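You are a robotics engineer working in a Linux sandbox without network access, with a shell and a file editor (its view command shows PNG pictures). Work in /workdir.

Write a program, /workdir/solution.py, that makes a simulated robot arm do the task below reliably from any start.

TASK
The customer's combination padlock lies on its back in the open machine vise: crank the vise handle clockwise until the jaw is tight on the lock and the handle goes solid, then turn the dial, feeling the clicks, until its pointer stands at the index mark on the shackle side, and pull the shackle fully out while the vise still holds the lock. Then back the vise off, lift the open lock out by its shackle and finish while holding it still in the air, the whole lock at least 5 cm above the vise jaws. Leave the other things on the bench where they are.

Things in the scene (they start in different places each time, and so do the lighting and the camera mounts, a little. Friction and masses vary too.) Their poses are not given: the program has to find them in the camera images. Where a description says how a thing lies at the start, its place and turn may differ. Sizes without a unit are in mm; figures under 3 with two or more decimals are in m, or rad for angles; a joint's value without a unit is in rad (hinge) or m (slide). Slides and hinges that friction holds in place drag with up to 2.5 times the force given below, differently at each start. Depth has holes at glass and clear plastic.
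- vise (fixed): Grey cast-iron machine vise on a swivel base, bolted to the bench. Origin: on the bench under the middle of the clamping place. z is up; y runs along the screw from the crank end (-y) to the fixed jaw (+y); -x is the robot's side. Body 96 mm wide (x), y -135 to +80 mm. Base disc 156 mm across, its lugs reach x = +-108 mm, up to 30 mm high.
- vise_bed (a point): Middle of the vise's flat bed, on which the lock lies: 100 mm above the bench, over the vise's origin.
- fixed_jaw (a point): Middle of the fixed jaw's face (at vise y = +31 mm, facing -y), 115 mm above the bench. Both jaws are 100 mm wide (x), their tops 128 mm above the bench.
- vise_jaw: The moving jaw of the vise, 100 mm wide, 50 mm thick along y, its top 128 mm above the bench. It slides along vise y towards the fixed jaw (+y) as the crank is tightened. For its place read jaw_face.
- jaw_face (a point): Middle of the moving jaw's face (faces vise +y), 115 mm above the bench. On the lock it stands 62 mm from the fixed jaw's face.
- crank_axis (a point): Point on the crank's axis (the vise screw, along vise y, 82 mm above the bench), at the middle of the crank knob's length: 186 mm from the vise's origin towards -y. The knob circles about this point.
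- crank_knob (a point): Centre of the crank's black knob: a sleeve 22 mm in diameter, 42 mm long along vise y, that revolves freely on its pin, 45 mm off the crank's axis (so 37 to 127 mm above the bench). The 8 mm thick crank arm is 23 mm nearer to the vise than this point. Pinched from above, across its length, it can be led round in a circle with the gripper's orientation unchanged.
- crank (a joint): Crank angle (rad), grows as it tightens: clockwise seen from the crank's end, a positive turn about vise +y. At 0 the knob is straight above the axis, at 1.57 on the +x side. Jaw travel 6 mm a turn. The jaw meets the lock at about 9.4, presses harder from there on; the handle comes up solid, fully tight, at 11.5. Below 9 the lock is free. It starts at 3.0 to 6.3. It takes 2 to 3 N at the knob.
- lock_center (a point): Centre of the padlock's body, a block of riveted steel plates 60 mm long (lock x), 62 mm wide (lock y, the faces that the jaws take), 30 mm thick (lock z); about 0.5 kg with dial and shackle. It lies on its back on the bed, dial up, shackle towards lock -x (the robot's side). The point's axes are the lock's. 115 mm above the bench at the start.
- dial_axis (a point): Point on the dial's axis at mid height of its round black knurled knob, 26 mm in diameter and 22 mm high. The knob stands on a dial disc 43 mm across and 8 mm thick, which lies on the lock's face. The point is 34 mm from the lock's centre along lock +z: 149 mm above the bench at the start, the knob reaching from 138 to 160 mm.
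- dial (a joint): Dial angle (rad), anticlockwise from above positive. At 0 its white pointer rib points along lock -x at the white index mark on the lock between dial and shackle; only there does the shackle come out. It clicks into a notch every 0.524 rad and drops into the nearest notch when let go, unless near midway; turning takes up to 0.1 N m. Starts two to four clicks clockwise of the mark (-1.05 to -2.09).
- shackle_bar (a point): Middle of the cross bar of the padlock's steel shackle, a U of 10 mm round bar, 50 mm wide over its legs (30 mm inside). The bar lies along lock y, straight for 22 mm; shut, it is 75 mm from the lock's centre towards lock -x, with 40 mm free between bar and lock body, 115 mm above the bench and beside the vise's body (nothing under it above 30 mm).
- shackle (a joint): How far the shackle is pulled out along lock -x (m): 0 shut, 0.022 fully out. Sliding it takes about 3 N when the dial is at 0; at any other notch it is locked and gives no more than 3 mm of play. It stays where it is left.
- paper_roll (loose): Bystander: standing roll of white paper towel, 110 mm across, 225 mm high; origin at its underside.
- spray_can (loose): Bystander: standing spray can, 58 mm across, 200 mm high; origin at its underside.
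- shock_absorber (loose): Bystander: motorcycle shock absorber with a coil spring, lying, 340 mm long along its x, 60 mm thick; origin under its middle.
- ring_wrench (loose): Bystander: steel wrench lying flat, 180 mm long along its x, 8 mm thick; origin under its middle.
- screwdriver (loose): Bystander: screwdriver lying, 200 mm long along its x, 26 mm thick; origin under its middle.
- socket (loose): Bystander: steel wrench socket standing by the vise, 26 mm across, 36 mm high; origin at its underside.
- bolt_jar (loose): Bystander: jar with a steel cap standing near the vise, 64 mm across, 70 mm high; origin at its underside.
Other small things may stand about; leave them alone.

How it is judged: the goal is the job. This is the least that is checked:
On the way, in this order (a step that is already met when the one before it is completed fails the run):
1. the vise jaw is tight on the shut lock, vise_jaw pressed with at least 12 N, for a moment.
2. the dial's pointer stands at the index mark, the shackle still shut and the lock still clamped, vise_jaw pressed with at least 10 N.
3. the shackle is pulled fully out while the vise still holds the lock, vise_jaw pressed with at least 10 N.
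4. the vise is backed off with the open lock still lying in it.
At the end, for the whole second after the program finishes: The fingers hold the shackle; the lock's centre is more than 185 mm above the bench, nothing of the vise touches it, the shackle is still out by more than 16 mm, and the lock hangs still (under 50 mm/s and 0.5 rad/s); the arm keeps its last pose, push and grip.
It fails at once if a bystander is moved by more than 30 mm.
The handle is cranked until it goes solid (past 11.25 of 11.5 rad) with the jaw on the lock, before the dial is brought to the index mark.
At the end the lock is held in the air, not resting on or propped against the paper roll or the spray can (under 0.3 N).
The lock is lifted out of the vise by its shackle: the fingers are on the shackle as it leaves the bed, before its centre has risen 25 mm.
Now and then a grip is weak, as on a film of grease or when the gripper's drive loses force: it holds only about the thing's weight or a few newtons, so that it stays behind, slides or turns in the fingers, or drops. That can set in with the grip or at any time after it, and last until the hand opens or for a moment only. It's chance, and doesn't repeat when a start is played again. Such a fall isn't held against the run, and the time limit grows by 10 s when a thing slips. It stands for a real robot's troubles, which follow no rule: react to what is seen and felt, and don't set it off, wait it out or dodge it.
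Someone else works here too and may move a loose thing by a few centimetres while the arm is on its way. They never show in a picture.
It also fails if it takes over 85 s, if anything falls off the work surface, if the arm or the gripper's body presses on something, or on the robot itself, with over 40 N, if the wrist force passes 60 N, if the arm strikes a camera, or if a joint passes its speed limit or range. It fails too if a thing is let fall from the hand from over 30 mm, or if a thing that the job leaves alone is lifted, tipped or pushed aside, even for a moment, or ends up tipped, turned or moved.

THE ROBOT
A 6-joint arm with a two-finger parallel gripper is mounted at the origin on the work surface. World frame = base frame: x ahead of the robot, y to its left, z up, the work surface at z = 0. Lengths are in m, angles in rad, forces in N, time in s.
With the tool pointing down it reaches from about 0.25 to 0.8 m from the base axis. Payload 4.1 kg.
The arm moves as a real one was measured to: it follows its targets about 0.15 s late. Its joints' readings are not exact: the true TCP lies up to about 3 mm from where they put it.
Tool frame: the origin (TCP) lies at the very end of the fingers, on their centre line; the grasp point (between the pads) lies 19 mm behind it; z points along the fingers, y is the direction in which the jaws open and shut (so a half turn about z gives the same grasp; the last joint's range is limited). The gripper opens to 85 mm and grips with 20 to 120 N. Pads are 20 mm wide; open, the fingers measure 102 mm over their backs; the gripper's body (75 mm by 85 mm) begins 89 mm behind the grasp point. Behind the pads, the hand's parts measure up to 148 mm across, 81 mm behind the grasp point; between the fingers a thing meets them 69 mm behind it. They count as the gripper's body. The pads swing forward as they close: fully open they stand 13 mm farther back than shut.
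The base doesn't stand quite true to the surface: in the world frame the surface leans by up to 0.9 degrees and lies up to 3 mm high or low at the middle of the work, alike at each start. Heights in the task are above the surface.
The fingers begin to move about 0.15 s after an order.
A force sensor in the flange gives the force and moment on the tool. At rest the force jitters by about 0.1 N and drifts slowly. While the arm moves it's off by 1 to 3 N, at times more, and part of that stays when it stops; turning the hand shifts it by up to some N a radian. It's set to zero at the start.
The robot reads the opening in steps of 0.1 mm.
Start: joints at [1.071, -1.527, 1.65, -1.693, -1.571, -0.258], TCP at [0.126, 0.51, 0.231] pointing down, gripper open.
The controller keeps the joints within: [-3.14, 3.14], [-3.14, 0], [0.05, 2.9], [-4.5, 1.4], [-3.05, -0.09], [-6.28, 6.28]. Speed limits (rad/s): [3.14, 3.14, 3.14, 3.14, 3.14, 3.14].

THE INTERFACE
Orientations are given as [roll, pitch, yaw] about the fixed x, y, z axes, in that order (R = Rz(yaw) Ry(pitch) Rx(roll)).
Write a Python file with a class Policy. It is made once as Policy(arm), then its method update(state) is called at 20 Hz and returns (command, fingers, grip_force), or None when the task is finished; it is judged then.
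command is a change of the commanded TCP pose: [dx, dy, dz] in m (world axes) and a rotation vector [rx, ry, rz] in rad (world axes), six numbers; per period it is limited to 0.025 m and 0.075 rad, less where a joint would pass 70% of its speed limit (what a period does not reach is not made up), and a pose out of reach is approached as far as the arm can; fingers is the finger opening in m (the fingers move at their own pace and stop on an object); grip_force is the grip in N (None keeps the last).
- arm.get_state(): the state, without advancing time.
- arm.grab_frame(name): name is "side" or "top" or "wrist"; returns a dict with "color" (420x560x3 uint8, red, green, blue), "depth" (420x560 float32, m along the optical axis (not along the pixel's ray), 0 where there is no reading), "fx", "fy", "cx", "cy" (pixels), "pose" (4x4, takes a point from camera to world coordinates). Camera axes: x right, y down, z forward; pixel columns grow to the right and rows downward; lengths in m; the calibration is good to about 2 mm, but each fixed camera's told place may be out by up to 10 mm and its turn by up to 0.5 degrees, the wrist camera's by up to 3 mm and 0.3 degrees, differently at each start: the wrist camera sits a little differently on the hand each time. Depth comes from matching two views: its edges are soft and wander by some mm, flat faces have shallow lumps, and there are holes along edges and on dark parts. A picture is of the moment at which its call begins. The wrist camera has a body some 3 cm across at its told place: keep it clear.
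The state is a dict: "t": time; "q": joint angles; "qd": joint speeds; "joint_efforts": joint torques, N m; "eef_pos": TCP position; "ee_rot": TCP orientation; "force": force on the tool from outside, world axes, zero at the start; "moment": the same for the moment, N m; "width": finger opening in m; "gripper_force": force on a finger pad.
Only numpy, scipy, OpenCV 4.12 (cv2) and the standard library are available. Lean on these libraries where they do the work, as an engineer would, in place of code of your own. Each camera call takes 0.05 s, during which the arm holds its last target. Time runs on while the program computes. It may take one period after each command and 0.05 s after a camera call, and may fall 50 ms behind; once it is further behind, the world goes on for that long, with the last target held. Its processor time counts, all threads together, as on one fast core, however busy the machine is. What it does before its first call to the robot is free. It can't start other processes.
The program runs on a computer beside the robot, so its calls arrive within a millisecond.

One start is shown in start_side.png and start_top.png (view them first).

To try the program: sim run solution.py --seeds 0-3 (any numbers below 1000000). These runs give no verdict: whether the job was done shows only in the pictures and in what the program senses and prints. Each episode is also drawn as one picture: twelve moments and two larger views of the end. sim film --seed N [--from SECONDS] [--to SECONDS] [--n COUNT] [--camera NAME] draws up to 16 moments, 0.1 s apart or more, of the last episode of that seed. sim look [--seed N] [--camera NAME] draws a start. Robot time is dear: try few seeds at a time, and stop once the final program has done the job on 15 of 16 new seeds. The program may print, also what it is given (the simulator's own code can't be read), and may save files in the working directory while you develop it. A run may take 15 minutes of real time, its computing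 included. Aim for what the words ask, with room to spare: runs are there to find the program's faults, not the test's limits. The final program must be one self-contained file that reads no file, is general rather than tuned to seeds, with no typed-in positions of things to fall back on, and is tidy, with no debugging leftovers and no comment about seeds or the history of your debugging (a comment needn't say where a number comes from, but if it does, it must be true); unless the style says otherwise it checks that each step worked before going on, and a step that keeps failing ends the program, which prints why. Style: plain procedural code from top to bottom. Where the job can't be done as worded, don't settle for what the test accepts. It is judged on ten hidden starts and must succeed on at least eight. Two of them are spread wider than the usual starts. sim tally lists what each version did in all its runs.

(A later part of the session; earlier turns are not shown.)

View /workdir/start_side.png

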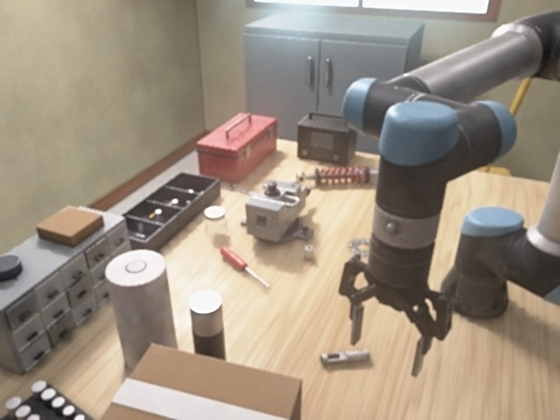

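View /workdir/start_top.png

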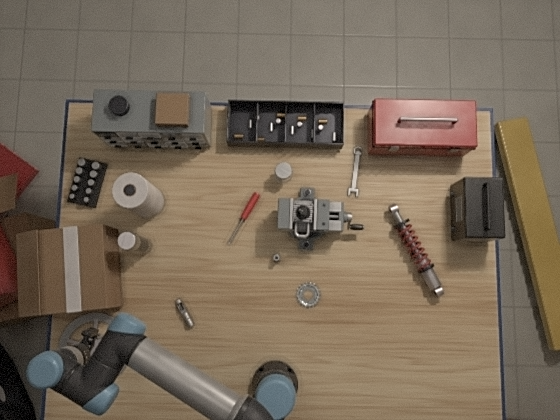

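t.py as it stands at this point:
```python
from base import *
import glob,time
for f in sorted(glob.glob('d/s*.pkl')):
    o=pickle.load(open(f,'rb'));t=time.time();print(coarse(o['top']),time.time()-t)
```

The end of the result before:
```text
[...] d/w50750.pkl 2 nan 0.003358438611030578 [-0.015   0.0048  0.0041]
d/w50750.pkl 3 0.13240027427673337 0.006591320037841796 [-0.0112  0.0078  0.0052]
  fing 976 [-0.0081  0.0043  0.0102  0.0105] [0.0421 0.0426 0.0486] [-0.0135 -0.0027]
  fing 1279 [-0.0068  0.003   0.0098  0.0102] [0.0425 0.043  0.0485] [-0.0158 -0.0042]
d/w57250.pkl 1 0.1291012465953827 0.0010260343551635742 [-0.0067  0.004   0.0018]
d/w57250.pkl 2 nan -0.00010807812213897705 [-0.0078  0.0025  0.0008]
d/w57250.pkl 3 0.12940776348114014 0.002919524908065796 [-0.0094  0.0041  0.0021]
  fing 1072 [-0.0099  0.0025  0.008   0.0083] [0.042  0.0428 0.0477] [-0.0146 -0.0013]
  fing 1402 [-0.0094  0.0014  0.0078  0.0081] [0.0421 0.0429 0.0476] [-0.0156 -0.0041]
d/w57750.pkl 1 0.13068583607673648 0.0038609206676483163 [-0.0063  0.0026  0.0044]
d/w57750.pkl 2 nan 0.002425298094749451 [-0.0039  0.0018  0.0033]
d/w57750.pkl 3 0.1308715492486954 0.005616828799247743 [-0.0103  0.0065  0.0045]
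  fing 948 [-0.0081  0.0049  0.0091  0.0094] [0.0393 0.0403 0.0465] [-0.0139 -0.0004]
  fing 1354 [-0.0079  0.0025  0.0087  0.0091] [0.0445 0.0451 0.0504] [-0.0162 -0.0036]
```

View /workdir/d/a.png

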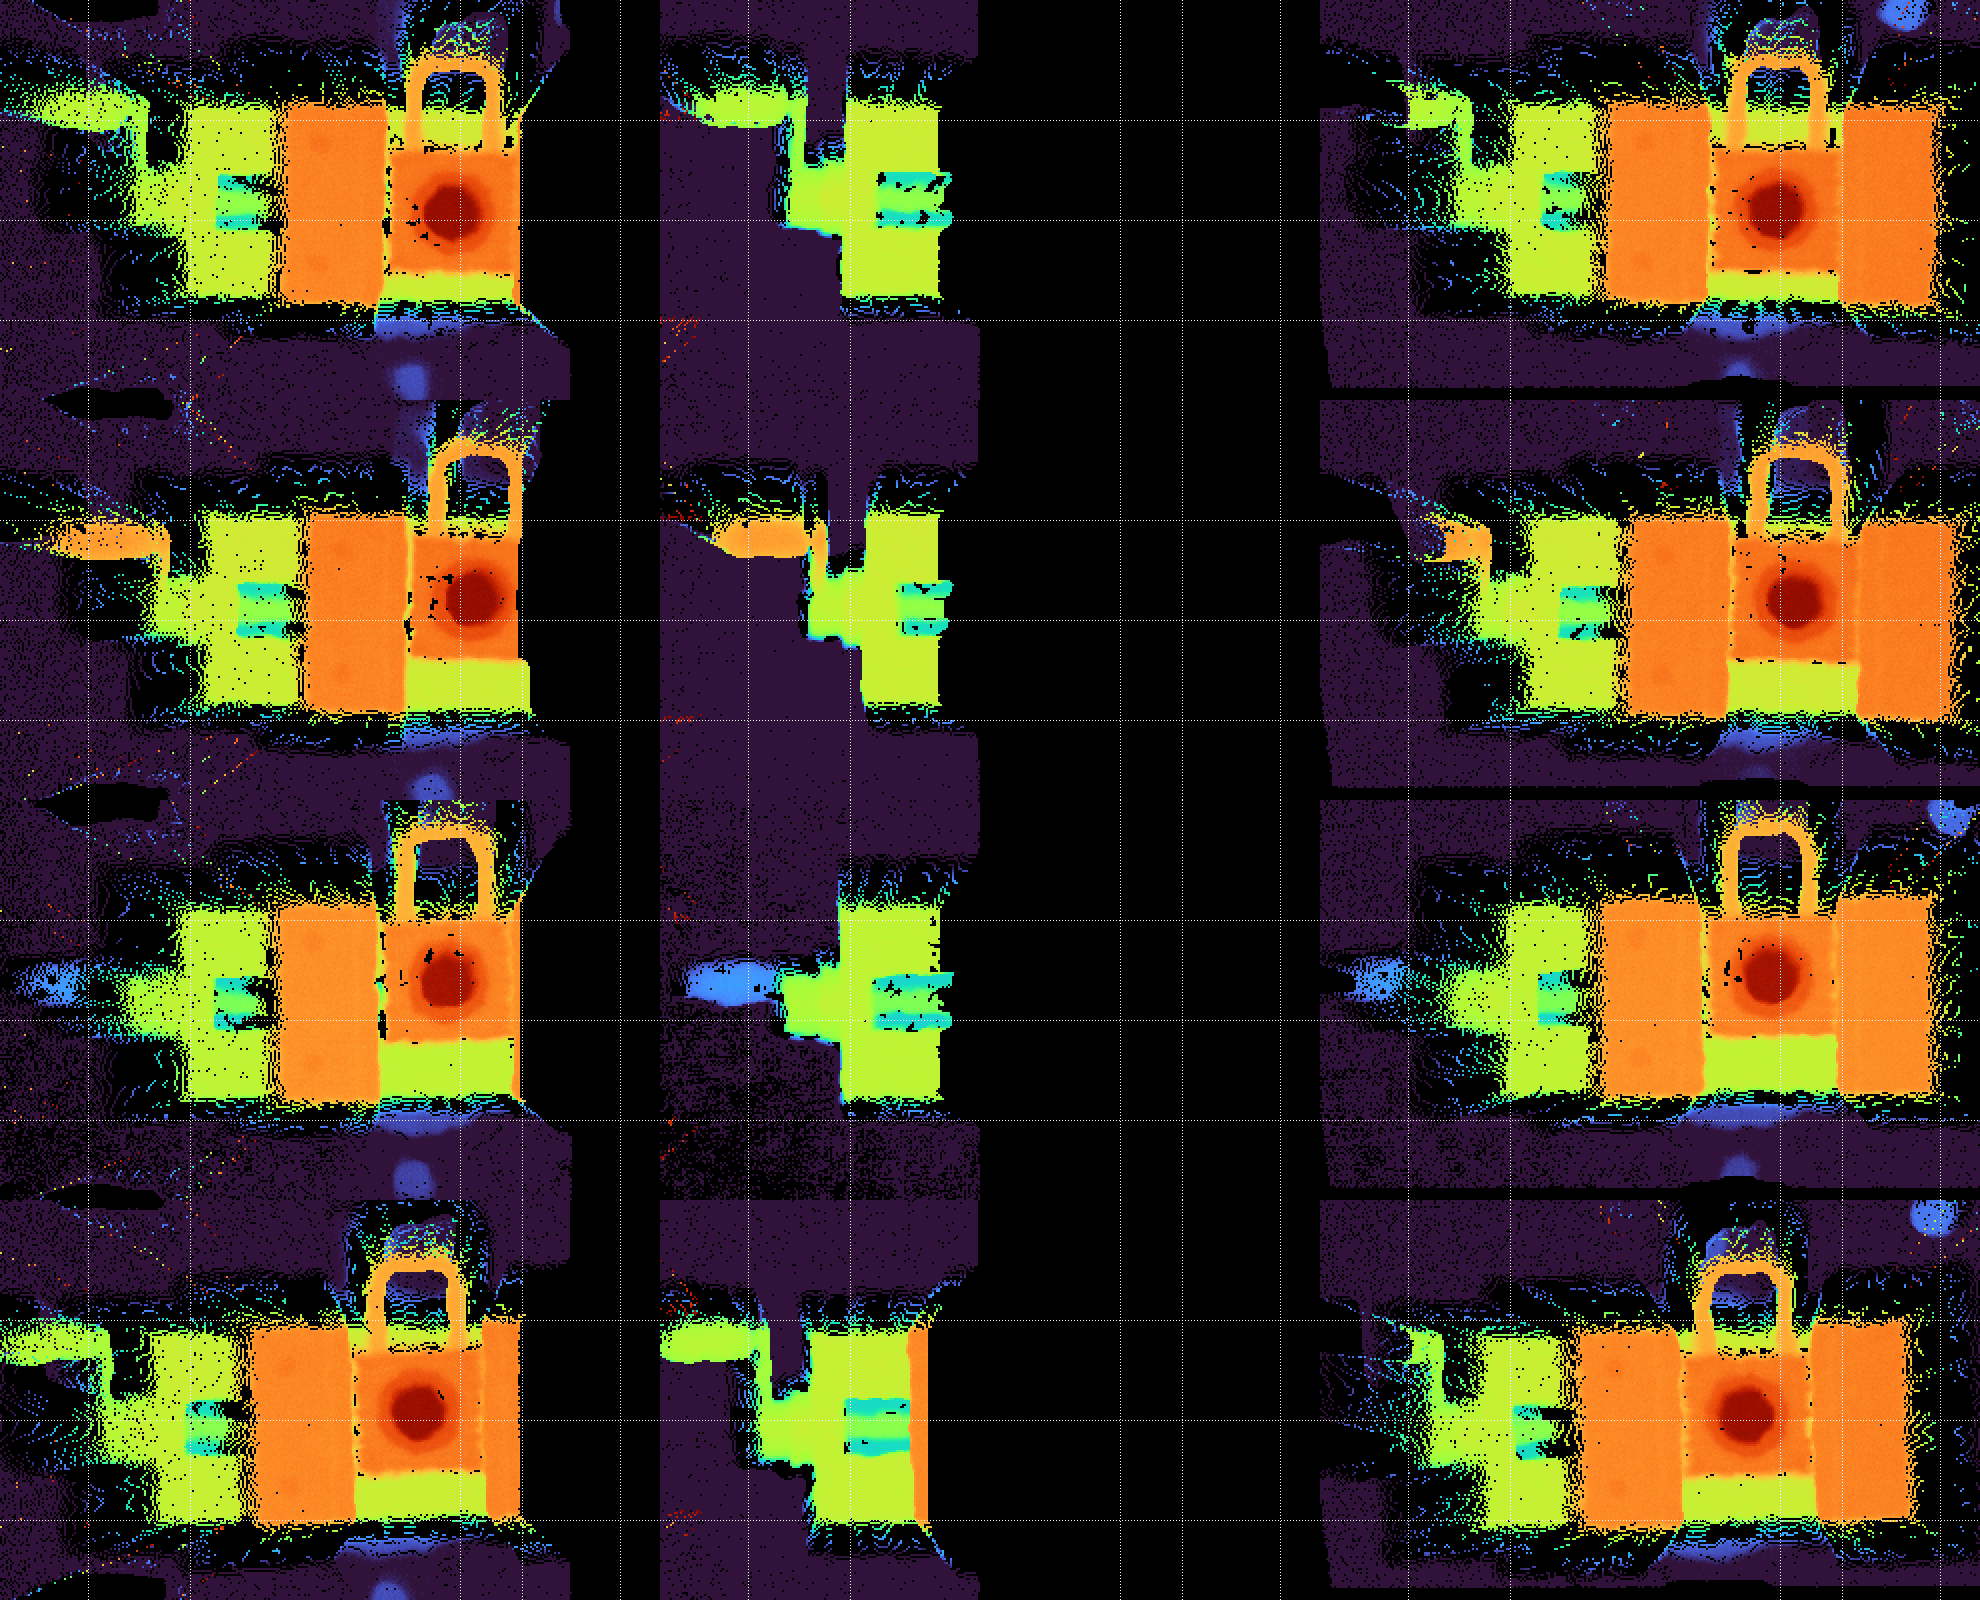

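```bash
cd /workdir; cat > p1_head.py <<'E'
"""Clamp a combination padlock in a vise, dial it open, pull its shackle and lift it out.

The job is written as generators: every `yield` hands one 20 Hz command to the arm.
The vise's frame has its origin on the bench, y along the screw and -x on the robot's side.
"""
from types import SimpleNamespace

import cv2
import numpy as np
from scipy.optimize import least_squares
from scipy.spatial.transform import Rotation
from scipy.stats import binned_statistic

cv2.setNumThreads(1)

DT = 0.05
UP = np.array([0.0, 0.0, 1.0])

# Vise
JAW_TOP = 0.128
JAW_HALF_WIDTH = 0.050
BED_TOP = 0.100
BODY_END_Y = -0.135
FIXED_JAW_BACK_Y = 0.078
CRANK_Y = -0.186
CRANK_Z = 0.082
CRANK_RADIUS = 0.045
KNOB_DIAMETER = 0.022
CRANK_START = 4.65      # middle of the range in which the crank starts
CRANK_SOLID = 11.5
CRANK_FREE = 9.0
CRANK_OPEN = 5.5

# Lock
DIAL_TOP = 0.160
DIAL_DIAMETER = 0.026
CLICK = np.pi / 6
SHACKLE_Z = 0.115
SHACKLE_WIDTH = 0.050
BAR_DIAMETER = 0.010
BAR_SHUT = 0.075        # from the lock's centre
SHACKLE_TRAVEL = 0.022

# Gripper
OPEN = 0.085
PAD_HALF_WIDTH = 0.010
PAD_SWING = 0.013

TRIES = 4


class StepFailed(Exception):
    """A step could not be done; the message says why."""


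# ---------------------------------------------------------------- geometry

def rot_z(angle):
    return Rotation.from_euler("z", angle).as_matrix()


def wrap(angle):
    return (angle + np.pi) % (2 * np.pi) - np.pi


def to_world(frame, point):
    return frame.origin + rot_z(frame.yaw) @ np.asarray(point, float)


def to_local(frame, points):
    return (points - frame.origin) @ rot_z(frame.yaw)


def shifted(frame, offset, turn=0.0):
    return SimpleNamespace(origin=to_world(frame, offset), yaw=frame.yaw + turn)


# ---------------------------------------------------------------- seeing

def point_image(picture):
    """World position of every pixel, NaN where there is no depth."""
    depth = np.where(picture["depth"] > 0, picture["depth"], np.nan)
    rows, cols = np.indices(depth.shape)
    rays = np.dstack([(cols - picture["cx"]) / picture["fx"],
                      (rows - picture["cy"]) / picture["fy"], np.ones(depth.shape)])
    return (rays * depth[..., None]) @ picture["pose"][:3, :3].T + picture["pose"][:3, 3]


def in_box(points, x, y, z):
    inside = np.ones(points.shape[:-1], bool)
    for axis, (low, high) in enumerate((x, y, z)):
        inside &= (points[..., axis] > low) & (points[..., axis] < high)
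    return inside


def largest_patch(mask, what, least):
    """The mask's largest connected part, free of speckle."""
    kernel = np.ones((3, 3), np.uint8)
    clean = cv2.morphologyEx(mask.astype(np.uint8), cv2.MORPH_CLOSE, kernel)
    clean = cv2.morphologyEx(clean, cv2.MORPH_OPEN, kernel)
    count, labels, stats, _ = cv2.connectedComponentsWithStats(clean)
    areas = stats[1:, cv2.CC_STAT_AREA]
    if count < 2 or areas.max() < least:
        raise StepFailed(f"cannot see {what}")
    return mask & (labels == 1 + areas.argmax())


def outline(points, along, low, high):
    """Cut the points into 2 mm strips along x or y; give each strip's place and two ends."""
    edges = np.arange(low, high, 0.002)
    first, last = (binned_statistic(points[:, along], points[:, 1 - along], how, edges).statistic
                   for how in ("min", "max"))
    seen = np.isfinite(first)
    if seen.sum() < 3:
        raise StepFailed("an edge is missing from the picture")
    return (edges[:-1] + 0.001)[seen], first[seen], last[seen]


def spot_vise(picture):
    """Rough frame of the vise: match its relief with the top camera's height map."""
    cell, corner, shape = 0.006, np.array([0.05, -0.66]), (160, 220)
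    points = point_image(picture)
    points = points[in_box(points, (0.05, 1.0), (-0.66, 0.65), (-0.04, 2.0))]
    bench = np.median(points[:, 2])
    heights = np.zeros(shape, np.float32)
    cells = ((points[:, :2] - corner) / cell).astype(int)
    np.maximum.at(heights, tuple(cells.T), np.minimum(points[:, 2] - bench, 0.22))
    heights = cv2.medianBlur(heights, 3)

    half = 32
    grid = np.moveaxis(np.indices((2 * half + 1,) * 2) - half, 0, -1) * cell
    best_error, best = np.inf, None
    for yaw in np.radians(np.arange(-70, 71, 5)):
        x, y = np.moveaxis(grid @ rot_z(yaw)[:2, :2], -1, 0)
        relief = np.zeros(x.shape, np.float32)
        relief[(abs(x) < JAW_HALF_WIDTH) & (y > BODY_END_Y) & (y < 0)] = BED_TOP
        relief[(abs(x) < JAW_HALF_WIDTH) & (y > -0.085) & (y < FIXED_JAW_BACK_Y)] = JAW_TOP
        relief[np.hypot(x, y) < DIAL_DIAMETER / 2] = DIAL_TOP
        window = ((abs(x) < 0.08) & (y > -0.16) & (y < 0.11)).astype(np.float32)
        errors = cv2.matchTemplate(heights, relief, cv2.TM_SQDIFF, mask=window) / window.sum()
        place = np.unravel_index(errors.argmin(), errors.shape)
        if errors[place] < best_error:
            centre = corner + (np.array(place) + half + 0.5) * cell
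            best_error, best = errors[place], SimpleNamespace(origin=np.r_[centre, bench], yaw=yaw)
    if best_error > 0.042 ** 2:
        raise StepFailed("nothing in the top picture looks like the vise")
    return best


def measure_vise(points, vise):
    """Exact frame of the vise, from the edges of its jaws and bed in a wrist picture."""
    local = to_local(vise, points)
    tops = local[in_box(local, (-0.03, 0.03), (-0.08, 0.07), (JAW_TOP - 0.018, JAW_TOP + 0.018))]
    if len(tops) < 1000:
        raise StepFailed("cannot see the vise's jaws")
    vise = shifted(vise, UP * (np.median(tops[:, 2]) - JAW_TOP))
    local = to_local(vise, points)
    jaws = in_box(local, (-0.1, 0.1), (-0.13, 0.13), (JAW_TOP - 0.005, JAW_TOP + 0.005))
    jaws = cv2.morphologyEx(jaws.astype(np.uint8), cv2.MORPH_OPEN, np.ones((3, 3), np.uint8)) > 0
    bed = in_box(local, (-0.1, 0.1), (-0.18, -0.06), (BED_TOP - 0.006, BED_TOP + 0.006))
    bed = largest_patch(bed, "the vise's bed", 1000)

    for _ in range(3):
        top, end = to_local(vise, points[jaws]), to_local(vise, points[bed])
        y, left, right = np.hstack([outline(top, 1, 0.036, 0.074), outline(top, 1, -0.080, -0.040),
                                    outline(end, 1, -0.130, -0.095)])
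        whole = abs(right - left - 0.098) < 0.008
        if whole.sum() < 12:
            raise StepFailed("the vise's sides do not show")
        slope, middle = np.polyfit(y[whole], (left + right)[whole] / 2, 1)
        back = np.median(outline(top, 0, -0.04, 0.04)[2])
        x, front, _ = outline(end, 0, -0.044, 0.044)
        front = np.median(front[abs(x) > 0.022])
        along = (back - FIXED_JAW_BACK_Y + front - BODY_END_Y) / 2
        vise = shifted(vise, [middle, along, 0], -np.arctan(slope))
    if abs(back - front - (FIXED_JAW_BACK_Y - BODY_END_Y)) > 0.01:
        raise StepFailed("the vise's length comes out wrong")
    return shifted(vise, UP * (np.median(top[abs(top[:, 1]) > 0.04, 2]) - JAW_TOP))


def measure_crank(points, vise):
    """The crank's axis (world, level with the knob's middle) and its angle, modulo a turn."""
    local = to_local(vise, points)
    bed = in_box(local, (-0.06, 0.06), (-0.132, -0.1), (BED_TOP - 0.008, BED_TOP + 0.008))
    end = local[largest_patch(bed, "the end of the vise", 500)]
    _, left, right = outline(end, 1, -0.130, -0.110)
    axis = np.array([np.median(left + right) / 2, CRANK_Y, np.median(end[:, 2]) - BED_TOP + CRANK_Z])

    local = local - axis
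    reach = CRANK_RADIUS + KNOB_DIAMETER
    near = local[in_box(local, (-reach, reach), (-0.013, 0.013), (-reach + 0.008, reach))][:, ::2]
    angles = np.linspace(0, 2 * np.pi, 120, endpoint=False)
    centres = CRANK_RADIUS * np.c_[np.sin(angles), np.cos(angles)]
    offsets = near[None] - centres[:, None]
    on_knob = (abs(np.linalg.norm(offsets, axis=2) - KNOB_DIAMETER / 2) < 0.003) & (offsets[..., 1] > 0.003)
    best = on_knob.sum(axis=1).argmax()
    if on_knob[best].sum() < 60:
        raise StepFailed("cannot see the crank's knob")
    skin = near[on_knob[best]]
    centre = least_squares(lambda c: np.linalg.norm(skin - c, axis=1) - KNOB_DIAMETER / 2,
                           centres[best], loss="soft_l1", f_scale=0.001, x_scale=0.001).x
    DBG('knob', len(skin), np.hypot(*centre), np.arctan2(*centre) % (2*np.pi), axis)
    return to_world(vise, axis), np.arctan2(*centre)


def measure_dial(points, vise):
    """Middle of the top of the dial's knob, in the world."""
    local = to_local(vise, points)
    high = in_box(local, (-0.06, 0.06), (-0.04, 0.04), (DIAL_TOP - 0.008, DIAL_TOP + 0.01))
    top = points[largest_patch(high, "the dial", 300)]
    hull = cv2.moments(cv2.convexHull((top[:, :2] * 1000).astype(np.float32)))
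    return np.array([hull["m10"] / hull["m00"] / 1000, hull["m01"] / hull["m00"] / 1000, np.median(top[:, 2])])


def measure_pointer(picture, dial, vise):
    """The dial's angle, from the white rib on top of its knob."""
    grid = np.moveaxis(np.indices((97, 97)) - 48, 0, -1) * 0.00025
    spots = np.dstack([grid, np.zeros((97, 97))]) @ rot_z(vise.yaw).T + dial
    seen = (spots - picture["pose"][:3, 3]) @ picture["pose"][:3, :3]
    cols = picture["fx"] * seen[..., 0] / seen[..., 2] + picture["cx"]
    rows = picture["fy"] * seen[..., 1] / seen[..., 2] + picture["cy"]
    grey = cv2.remap(cv2.cvtColor(picture["color"], cv2.COLOR_RGB2GRAY),
                     cols.astype(np.float32), rows.astype(np.float32), cv2.INTER_LINEAR)
    face = np.linalg.norm(grid, axis=2) < 0.0115
    dark, white = np.percentile(grey[face], [50, 98])
    rib = grid[largest_patch(face & (grey > (dark + white) / 2), "the dial's pointer", 100)]
    spread, axes = np.linalg.eigh(np.cov(rib.T))
    if spread[1] < 5 * spread[0]:
        raise StepFailed("the dial's pointer is not clear")
    direction = axes[:, 1] * np.sign(axes[:, 1] @ rib.mean(axis=0))
    DBG('pointer', dark, white, len(rib), spread[1]/spread[0], rib.mean(0), np.arctan2(-direction[1], -direction[0])/CLICK)
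    return np.arctan2(-direction[1], -direction[0])


def measure_shackle(points, lock):
    """Middle of the shackle's cross bar, in the lock's frame (origin on the bench)."""
    local = to_local(lock, points)
    level = in_box(local, (-0.115, -0.036), (-0.029, 0.029), (SHACKLE_Z - 0.001, SHACKLE_Z + 0.009))
    shackle = local[largest_patch(level, "the shackle", 300)]
    _, outer, inner = outline(shackle, 1, -0.008, 0.009)
    x = np.median(outer + inner) / 2
    _, left, right = outline(shackle, 0, x + 0.012, x + 0.032)
    DBG('shackle', x, np.median(inner-outer), np.median(left+right)/2, np.median(right-left), np.percentile(shackle[:,2],[50,90]))
    return np.array([x, np.median(left + right) / 2, SHACKLE_Z])


def measure_camera_error(points, hand):
    """How far the wrist camera misplaces the open fingers, in the hand's level frame."""
    local = to_local(hand, points)
    pads = [local[in_box(local, (-0.02, 0.02), side, (0.022, 0.042))] for side in ((-0.06, -0.03), (0.03, 0.06))]
    if min(len(pad) for pad in pads) < 200:
        return np.zeros(3)
    front = np.mean([np.percentile(pad[:, 0], 90) for pad in pads])
    sideways = np.mean([np.median(pad[:, 1]) for pad in pads])
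    return np.clip([front - PAD_HALF_WIDTH, sideways, 0.0], -0.004, 0.004)

E
cat > t.py <<'E'
import glob,time,pickle
def DBG(*a): print('   ',*[np.round(x,4) if not isinstance(x,str) else x for x in a])
exec(open('p1_head.py').read())
np.set_printoptions(suppress=True,precision=4)
for f in sorted(glob.glob('d/w*.pkl')):
    o=pickle.load(open(f,'rb'));t=time.time();v0=spot_vise(o['top']);print(f,v0,time.time()-t)
    for k in (1,3):
        t=time.time();P=point_image(o['fr'][k])
        try: v=measure_vise(P,v0);print(k,v,time.time()-t)
        except StepFailed as e: print(k,e)
    measure_crank(point_image(o['fr'][2]),v)
    for k in (1,3):
        P=point_image(o['fr'][k]);d=measure_dial(P,v);print(to_local(v,d));measure_pointer(o['fr'][k],d,v)
        measure_shackle(P,SimpleNamespace(origin=d-UP*DIAL_TOP,yaw=v.yaw))
    for k,p,y in((1,[0,-.09,.21],np.pi/2),(3,[-.06,0,.2],0)):
        print('cam',measure_camera_error(point_image(o['fr'][k]),SimpleNamespace(origin=np.r_[o['o'],0]+rot_z(o['a'])@p,yaw=o['a']+y)))
E
python3 t.py
```

```text
d/w49750.pkl namespace(origin=array([0.497 , 0.105 , 0.0125]), yaw=np.float64(0.08726646259971647)) 0.6092789173126221
1 an edge is missing from the picture
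3 namespace(origin=array([0.4896, 0.1011, 0.0044]), yaw=np.float64(0.12191765220467445)) 0.07875394821166992
    knob 1265 0.0446 4.7877 [-0.0007 -0.186   0.081 ]
[ 0.0045 -0.0035  0.1597]
    pointer 61.0 177.0 327 28.6519 [-0.0029  0.0054] -1.9767
    shackle -0.0746 0.0063 -0.0001 0.0455 [0.12   0.1214]
[ 0.0032 -0.0015  0.16  ]
    pointer 58.0 178.0 320 31.1102 [-0.003   0.0054] -1.9736
    shackle -0.0748 0.0062 0.0001 0.0466 [0.1198 0.1211]
cam [-0.0019 -0.0005  0.    ]
cam [-0.0016 -0.0006  0.    ]
d/w50750.pkl namespace(origin=array([0.509 , 0.021 , 0.0131]), yaw=np.float64(-0.2617993877991494)) 0.64939284324646
1 an edge is missing from the picture
3 namespace(origin=array([0.5082, 0.0304, 0.0046]), yaw=np.float64(-0.2322156716202994)) 0.07510948181152344
    knob 1614 0.0448 5.4288 [-0.0025 -0.186   0.0812]
[-0.0094 -0.0016  0.1597]
    pointer 67.0 185.0 317 28.0791 [0.0035 0.0053] -4.028
    shackle -0.0756 0.007 0.0001 0.0453 [0.1203 0.1216]
[-0.008  -0.0007  0.1599]
    pointer 68.0 192.0 321 28.7101 [0.0032 0.0054] -4.014
    shackle -0.0759 0.0082 0.0007 0.0466 [0.1203 0.1216]
cam [0.     0.0002 0.    ]
cam [0.0001 0.     0.    ]
d/w57250.pkl namespace(origin=array([0.569 , 0.009 , 0.0253]), yaw=np.float64(0.08726646259971647)) 0.4648270606994629
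1 an edge is missing from the picture
3 an edge is missing from the picture
Traceback (most recent call last):
  File "/workdir/t.py", line 11, in <module>
    measure_crank(point_image(o['fr'][2]),v)
    ~~~~~~~~~~~~~^^^^^^^^^^^^^^^^^^^^^^^^^^^
  File "<string>", line 198, in measure_crank
StepFailed: cannot see the crank's knob
```

```bash
cd /workdir; sed -i 's/origin=np.r_\[centre, bench\]/origin=np.r_[centre, 0.0]/' p1_head.py; python3 t.py | tail -26
cat > p2_body.py <<'E'

# ---------------------------------------------------------------- moving

def tick(robot, position=None, yaw=None):
    """One control period, with the commanded pose moved to the given one."""
    position = robot.position if position is None else position
    yaw = robot.yaw if yaw is None else yaw
    command = np.r_[position - robot.position, 0.0, 0.0, yaw - robot.yaw]
    robot.position, robot.yaw = position, yaw
    LOG(robot)
    yield command, robot.opening, robot.grip


def wait(robot, seconds):
    for _ in range(round(seconds / DT)):
        yield from tick(robot)


def zero_sensor(robot):
    robot.force_zero, robot.moment_zero = robot.state["force"].copy(), robot.state["moment"].copy()


def force(robot):
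    return robot.state["force"] - robot.force_zero


def moment(robot):
    return robot.state["moment"] - robot.moment_zero


def ramp(seconds):
    """Progress from 0 to 1, one value a period, starting and ending at rest."""
    count = max(3, int(np.ceil(seconds / DT)))
    return (1 - np.cos(np.pi * np.arange(1, count + 1) / count)) / 2


def move(robot, goal, yaw=None, speed=0.25, limit=25.0):
    """Straight move at the given mean speed; backs away and fails if the hand runs into something."""
    start, start_yaw = robot.position, robot.yaw
    turn = 0.0 if yaw is None else yaw - start_yaw
    distance = np.linalg.norm(goal - start)
    zero_sensor(robot)
    for share in ramp(max(distance / speed, abs(turn) / 0.9, 1.6 * np.sqrt(distance))):
        yield from tick(robot, start + share * (goal - start), start_yaw + share * turn)
        if np.linalg.norm(force(robot)) > limit:
            back = robot.state["eef_pos"] + 0.003 * (start - goal) / max(distance, 1e-6)
            yield from tick(robot, robot.position + np.clip(back - robot.position, -0.014, 0.014))
            yield from wait(robot, 0.3)
            raise StepFailed("the hand ran into something")


def rise(robot, height):
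    if robot.position[2] < height:
        yield from move(robot, np.r_[robot.position[:2], height], limit=45.0)


def look(robot, vise, place, yaw):
    """Take a wrist picture with the open hand at a place above the vise."""
    goal = to_world(vise, place)
    yield from rise(robot, vise.origin[2] + CLEAR_HEIGHT)
    robot.opening = OPEN
    yield from move(robot, goal, yaw)
    yield from wait(robot, 0.3)
    picture = robot.arm.grab_frame("wrist")
    if robot.camera_error is None:
        hand = SimpleNamespace(origin=robot.state["eef_pos"], yaw=robot.yaw)
        robot.camera_error = measure_camera_error(point_image(picture), hand)
        DBG('cam', robot.camera_error)
    pose = picture["pose"].copy()
    pose[:3, 3] -= rot_z(robot.yaw) @ robot.camera_error
    picture = dict(picture, pose=pose)
    SAVE(robot, picture, vise)
    return picture


def give_way(push, dead_band=1.5):
    """The step by which the hand yields to a force in one period."""
    size = np.linalg.norm(push)
    if size <= dead_band:
        return np.zeros(3)
    return push / size * min((size - dead_band) * COMPLIANCE, 0.001)


def jaw_axis(robot):
    return rot_z(robot.yaw)[:, 1]


def pinch(robot, point, yaw, width, grip, depth, clearance=0.022):
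    """Come down on a thing and grip it, its middle `depth` behind the fingertips."""
    DBG('pinch', robot.state['t'], point)
    goal = point - UP * (depth + PAD_SWING * (width / OPEN) ** 2)
    robot.opening, robot.grip = min(width + clearance, OPEN), 20.0
    above = point + UP * 0.025
    yield from move(robot, np.r_[point[:2], min(robot.position[2], max(above[2], point[2] + 0.05))], yaw)
    yield from move(robot, above)
    yield from wait(robot, 0.1)
    yield from move(robot, goal, speed=0.05, limit=10.0)
    yield from wait(robot, 0.3)
    zero_sensor(robot)

    widths = []
    while len(widths) < 8 or abs(widths[-5] - widths[-1]) > 0.0003:
        robot.opening = max(robot.opening - 0.003, 0.0) if robot.opening > width - 0.006 else 0.0
        sideways = jaw_axis(robot) * (force(robot) @ jaw_axis(robot))
        yield from tick(robot, robot.position + give_way(sideways))
        widths.append(robot.state["width"])
    robot.opening, robot.grip = 0.0, grip
    for _ in range(8):
        yield from tick(robot, robot.position + give_way(force(robot)))
    DBG('gripped', robot.state['t'], robot.state['width'], (robot.position - goal) @ rot_z(robot.yaw), force(robot))
    if abs(robot.state["width"] - width) > 0.005:
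        raise StepFailed("the fingers did not close on the thing")


def release(robot, clearance=0.022):
    if robot.opening == 0.0:
        robot.opening = min(robot.state["width"] + clearance, OPEN)
        yield from wait(robot, 0.5)


# ---------------------------------------------------------------- the steps

def find_vise(robot, scene):
    rough = spot_vise(robot.arm.grab_frame("top"))
    yield from rise(robot, TRAVEL_HEIGHT)
    picture = yield from look(robot, rough, [0.0, -0.04, TRAVEL_HEIGHT], rough.yaw + np.pi / 2)
    scene.vise = measure_vise(point_image(picture), rough)
    picture = yield from look(robot, rough, [0.0, -0.04, 0.24], rough.yaw + np.pi / 2)
    DBG('vise', scene.vise.origin, scene.vise.yaw)
    scene.vise = measure_vise(point_image(picture), scene.vise)
    DBG('vise', scene.vise.origin, scene.vise.yaw)


def look_at_crank(robot, scene):
    """Update the crank's angle, taking the turn nearest to the angle last known."""
    vise = scene.vise
    picture = yield from look(robot, vise, [0.0, -0.2, CLEAR_HEIGHT], vise.yaw + np.pi / 2)
    axis, angle = measure_crank(point_image(picture), vise)
    scene.crank += wrap(angle - scene.crank)
    DBG('crank', robot.state['t'], scene.crank)
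    return axis


def knob_directions(vise, angle):
    """Outward and tightening directions at the crank's knob."""
    across = rot_z(vise.yaw)[:, 0]
    return (np.sin(angle) * across + np.cos(angle) * UP, np.cos(angle) * across - np.sin(angle) * UP)


def wind(robot, scene, axis, goal):
    """Lead the knob round towards the goal angle. True if the handle went solid on the way."""
    vise = scene.vise
    knob = axis + CRANK_RADIUS * knob_directions(vise, scene.crank)[0] - 0.005 * rot_z(vise.yaw)[:, 1]
    yield from pinch(robot, knob, vise.yaw + np.pi / 2, KNOB_DIAMETER, 70.0, 0.017)
    held = robot.state["width"]
    centre = robot.position - CRANK_RADIUS * knob_directions(vise, scene.crank)[0]
    sense, angle, speed = np.sign(goal - scene.crank), scene.crank, 0.0
    while sense * (goal - angle) > 0:
        seen = (robot.state["eef_pos"] - centre) @ rot_z(vise.yaw)
        scene.crank = angle + wrap(np.arctan2(seen[0], seen[2]) - angle)
        forward = sense * knob_directions(vise, scene.crank)[1]
        resistance = -force(robot) @ forward
        robot.note = (scene.crank, resistance, force(robot) @ knob_directions(vise, scene.crank)[0])
        if abs(robot.state["width"] - held) > 0.004:
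            raise StepFailed("the crank's knob slipped out of the fingers")
        if resistance > SOLID_FORCE:
            yield from tick(robot, robot.state["eef_pos"].copy())
            return True
        remaining = CRANK_SOLID - 0.2 - angle if sense > 0 else angle - goal
        speed = min(speed + 0.15, np.clip(3.0 * remaining, 0.14, 1.5))
        angle += sense * speed * DT
        centre = centre + give_way(force(robot) + resistance * forward)
        yield from tick(robot, centre + CRANK_RADIUS * knob_directions(vise, angle)[0])
    scene.crank = angle
    return False


def tighten_vise(robot, scene):
    axis = yield from look_at_crank(robot, scene)
    solid = yield from wind(robot, scene, axis, CRANK_SOLID + 0.3)
    DBG('solid', solid, robot.state['t'], scene.crank)
    yield from wait(robot, 0.2)
    yield from release(robot)
    yield from look_at_crank(robot, scene)
    if not solid or scene.crank < CRANK_SOLID - 0.15:
        raise StepFailed("the handle did not come up solid at the end of its travel")


def look_at_lock(robot, scene, yaw):
    """The lock's frame (origin on the bench), the dial's angle and the shackle's bar."""
    vise = scene.vise
    place = np.array([-0.02, 0.0, 0.2]) - rot_z(yaw - vise.yaw) @ [0.04, 0.0, 0.0]
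    picture = yield from look(robot, vise, place, yaw)
    points = point_image(picture)
    dial = measure_dial(points, vise)
    lock = SimpleNamespace(origin=dial - UP * DIAL_TOP, yaw=vise.yaw)
    DBG('lock', robot.state['t'], to_local(vise, dial))
    return lock, measure_pointer(picture, dial, vise), measure_shackle(points, lock)


def set_dial(robot, scene):
    yaw = scene.vise.yaw + np.pi / 2
    lock, pointer, _ = yield from look_at_lock(robot, scene, yaw)
    if abs(pointer) > CLICK / 3:
        turn = -round(pointer / CLICK) * CLICK
        yield from pinch(robot, to_world(lock, UP * DIAL_TOP), yaw - turn, DIAL_DIAMETER, 50.0, 0.016)
        for share in ramp(abs(turn) / 0.7):
            level = force(robot) * [1, 1, 0]
            robot.note = (share * turn, moment(robot)[2], 0)
            yield from tick(robot, robot.position + give_way(level, 4.0), yaw - turn + share * turn)
        yield from wait(robot, 0.3)
        yield from release(robot)
        lock, pointer, _ = yield from look_at_lock(robot, scene, yaw)
    if abs(pointer) > CLICK / 3:
        raise StepFailed("the pointer does not stand at the index mark")


def pull_shackle(robot, scene):
    yaw = scene.vise.yaw + np.pi / 2
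    lock, _, bar = yield from look_at_lock(robot, scene, yaw)
    yield from pinch(robot, to_world(lock, bar), yaw, BAR_DIAMETER, 40.0, 0.010)
    outward = -rot_z(lock.yaw)[:, 0]
    to_go = BAR_SHUT + SHACKLE_TRAVEL + bar[0]
    start = robot.position
    while True:
        pulled, resistance = (robot.position - start) @ outward, -force(robot) @ outward
        robot.note = (pulled, resistance, 0)
        if resistance > 16.0 or pulled > to_go + 0.006:
            break
        step = 0.001 if pulled < to_go - 0.004 else 0.00025
        yield from tick(robot, robot.position + step * outward + give_way(force(robot) + resistance * outward))
    DBG('pulled', pulled, to_go)
    yield from tick(robot, robot.state["eef_pos"].copy())
    yield from release(robot)
    lock, _, bar = yield from look_at_lock(robot, scene, yaw)
    if -bar[0] < BAR_SHUT + SHACKLE_TRAVEL - 0.003:
        raise StepFailed("the shackle is not fully out")


def open_vise(robot, scene):
    axis = yield from look_at_crank(robot, scene)
    yield from wind(robot, scene, axis, CRANK_OPEN)
    yield from wait(robot, 0.2)
    yield from release(robot)
    yield from look_at_crank(robot, scene)
    if scene.crank > CRANK_OPEN + 0.6:
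        raise StepFailed("the vise is not backed off")


def lift_lock(robot, scene):
    vise = scene.vise
    lock, _, bar = yield from look_at_lock(robot, scene, vise.yaw)
    beside_jaws = -JAW_HALF_WIDTH - PAD_HALF_WIDTH - 0.006 - to_local(vise, lock.origin)[0]
    legs = to_world(lock, [min(beside_jaws, -0.055), bar[1], SHACKLE_Z])
    yield from pinch(robot, legs, vise.yaw, SHACKLE_WIDTH, 120.0, 0.019)
    start = robot.position
    for share in ramp(2.0):
        yield from tick(robot, start + UP * share * 0.1)
    yield from wait(robot, 0.6)
    SAVE(robot, robot.arm.grab_frame("wrist"), vise)
    DBG('end', robot.state['t'], force(robot), moment(robot) @ rot_z(vise.yaw), robot.state['width'])


def job(robot):
    scene = SimpleNamespace(vise=None, crank=CRANK_START)
    for step in (find_vise, tighten_vise, set_dial, pull_shackle, open_vise, lift_lock):
        for attempt in range(1, TRIES + 1):
            try:
                yield from step(robot, scene)
                break
            except StepFailed as trouble:
                print(f"{robot.state['t']:.1f} s, {step.__name__}, try {attempt}: {trouble}")
                yield from release(robot)
        else:
            print(f"Giving up: {step.__name__} keeps failing.")
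            return
    print(f"Done after {robot.state['t']:.1f} s: the open lock is held above the vise.")


class Policy:
    def __init__(self, arm):
        state = arm.get_state()
        self.robot = SimpleNamespace(
            arm=arm, state=state, position=np.array(state["eef_pos"]), yaw=state["ee_rot"][2],
            opening=OPEN, grip=20.0, force_zero=np.zeros(3), moment_zero=np.zeros(3), camera_error=None)
        self.commands = job(self.robot)

    def update(self, state):
        self.robot.state = state
        return FIN(next(self.commands, None), self.robot)
E
sed -i 's/^TRIES = 4/CLEAR_HEIGHT = 0.185\nTRAVEL_HEIGHT = 0.30\nCOMPLIANCE = 1.0e-5\nSOLID_FORCE = 20.0\nTRIES = 2/' p1_head.py
cat > dbg.py <<'E'

import pickle as _pk
np.set_printoptions(suppress=True, precision=4, linewidth=200)
_L=[];_S=[]
def DBG(*a): print('   ',*[np.round(x,4) if not isinstance(x,(str,bool,np.bool_)) else x for x in a])
def LOG(r):
    s=r.state
    _L.append(np.r_[s['t'],r.position,r.yaw,s['eef_pos'],force(r),moment(r),s['width'],s['gripper_force'],getattr(r,'note',(0,0,0)),r.opening,s['ee_rot'][2]]);r.note=(0,0,0)
    if len(_L)%100==0: _pk.dump((np.array(_L),[]),open('d/r%s.pkl'%_id(r),'wb'))
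_I=[]
def _id(r):
    if not _I: _I.append('%04d'%(abs(_L[5][8])*1e7%1e4));print('log id',_I[0])
    return _I[0]
def SAVE(r,p,v): _S.append((r.state['t'],p,v,r.position,r.yaw))
def FIN(c,r):
    if c is None: _pk.dump((np.array(_L),_S),open('d/r%s.pkl'%_id(r),'wb'))
    return c
E
cat p1_head.py p2_body.py dbg.py > dev.py; sim run dev.py --seeds 0
```

```text
cam [0.     0.0002 0.    ]
cam [0.0001 0.     0.    ]
d/w57250.pkl namespace(origin=array([0.569, 0.009, 0.   ]), yaw=np.float64(0.08726646259971647)) 0.4840869903564453
1 an edge is missing from the picture
3 namespace(origin=array([0.5607, 0.0088, 0.0016]), yaw=np.float64(0.08245069936016534)) 0.074798583984375
    knob 873 0.0455 3.3647 [ 0.0015 -0.186   0.0812]
[-0.0073 -0.0031  0.1598]
    pointer 55.0 175.0 326 28.4831 [0.0032 0.0053] -3.978
    shackle -0.0751 0.0072 -0.0004 0.0463 [0.1199 0.1211]
[-0.01   -0.0014  0.1601]
    pointer 50.0 176.6 313 24.9607 [0.0037 0.0054] -3.9888
    shackle -0.0751 0.0084 -0.0002 0.0454 [0.1199 0.1211]
cam [-0.0021  0.      0.    ]
cam [-0.0022 -0.0002  0.    ]
d/w57750.pkl namespace(origin=array([0.575, 0.069, 0.   ]), yaw=np.float64(0.4363323129985824)) 0.46851372718811035
1 an edge is missing from the picture
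3 namespace(origin=array([0.5855, 0.0557, 0.0034]), yaw=np.float64(0.44983805984538616)) 0.07586812973022461
    knob 1275 0.0457 4.7948 [-0.002  -0.186   0.0811]
[-0.0064 -0.0067  0.1599]
    pointer 72.0 188.0 322 27.8998 [0.0029 0.0056] -3.9904
    shackle -0.074 0.0069 0.0005 0.0469 [0.12   0.1213]
[-0.0048 -0.0026  0.16  ]
    pointer 55.0 162.0 304 27.845 [0.0031 0.0056] -3.9999
    shackle -0.0747 0.0068 -0.0 0.0463 [0.1198 0.121 ]
cam [-0.0011  0.0024  0.    ]
cam [-0.0011  0.0023  0.    ]
seed 0: ran (49.66 s, 0.31 s of it while the program computed)
  peaks (forces smoothed over 0.04 s; joint_speed as a share of its limit): {'wrist_N': 23.33, 'joint_speed': 0.46}
  printed:
        cam [-0.0019 -0.0006  0.    ]
        vise [0.4899 0.1006 0.0045] 0.1202
        vise [0.4904 0.1006 0.0044] 0.1181
        knob 1154 0.0443 4.7982 [-0.0019 -0.186   0.0809]
        crank 5.2583 4.7982
        pinch 5.2583 [ 0.4665 -0.0946  0.0892]
    log id 5986
        gripped 8.5083 0.0169 [ 0.    -0.001  0.   ] [5.2574 1.3316 0.698 ]
    8.5 s, tighten_vise, try 1: the fingers did not close on the thing
        knob 1156 0.0443 4.7852 [-0.0018 -0.186   0.0809]
        crank 10.2083 4.7852
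        pinch 10.2083 [ 0.4666 -0.0945  0.0887]
        gripped 13.4583 0.017 [ 0.     -0.0009  0.    ] [4.9254 0.9518 0.5182]
        solid True 21.0583 11.5482
        knob 1280 0.0443 5.2424 [-0.0016 -0.186   0.0809]
        crank 22.9583 11.5256
        lock 23.9583 [ 0.0043 -0.0003  0.1596]
        pointer 55.0 180.0 313 24.1596 [-0.0034  0.0056] -1.9965
        shackle -0.0768 0.0074 0.0008 0.0468 [0.1201 0.1215]
        pinch 23.9583 [0.4947 0.1008 0.1641]
        gripped 27.8083 0.0219 [-0.0001  0.0001  0.0004] [-0.848   0.4232  2.9911]
        lock 31.1583 [ 0.0044 -0.0002  0.1597]
        pointer 56.0 179.0 309 23.6737 [-0.0066  0.0002] 0.0623
        shackle -0.0769 0.0069 0.0008 0.0484 [0.1202 0.1215]
        lock 31.6583 [ 0.0044 -0.0004  0.1597]
        pointer 55.0 190.0 315 25.1041 [-0.0065  0.0004] 0.0024
        shackle -0.0766 0.0082 0.0007 0.0476 [0.1201 0.1215]
        pinch 31.6583 [0.4187 0.0924 0.1191]
        gripped 34.8083 0.006 [-0.     -0.0001  0.0001] [1.4245 0.0899 1.8795]
        pulled 0.0233 0.0204
        lock 38.7583 [ 0.0042 -0.0003  0.1597]
        pointer 56.0 185.0 318 25.2943 [-0.0064  0.0004] 0.0
        shackle -0.0987 0.0068 0.0008 0.0467 [0.1203 0.1217]
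        knob 1307 0.0438 5.2451 [-0.0022 -0.186   0.0809]
        crank 39.7583 11.5283
        pinch 39.7583 [ 0.4722 -0.0939  0.1082]
        gripped 42.9583 0.0166 [ 0.     -0.0001  0.    ] [1.0787 0.3578 1.099 ]
    43.0 s, open_vise, try 1: the fingers did not close on the thing
        knob 1273 0.0446 5.1592 [-0.0011 -0.186   0.0809]
        crank 44.6583 11.4423
        pinch 44.6583 [ 0.4715 -0.094   0.1048]
        gripped 47.8583 0.0169 [ 0.     -0.0001 -0.    ] [1.4686 0.7371 0.2223]
    47.9 s, open_vise, try 2: the fingers did not close on the thing
    Giving up: open_vise keeps failing.
seed 0 drawn, picture: /workdir/pics/film_9_0.png
1 run
```

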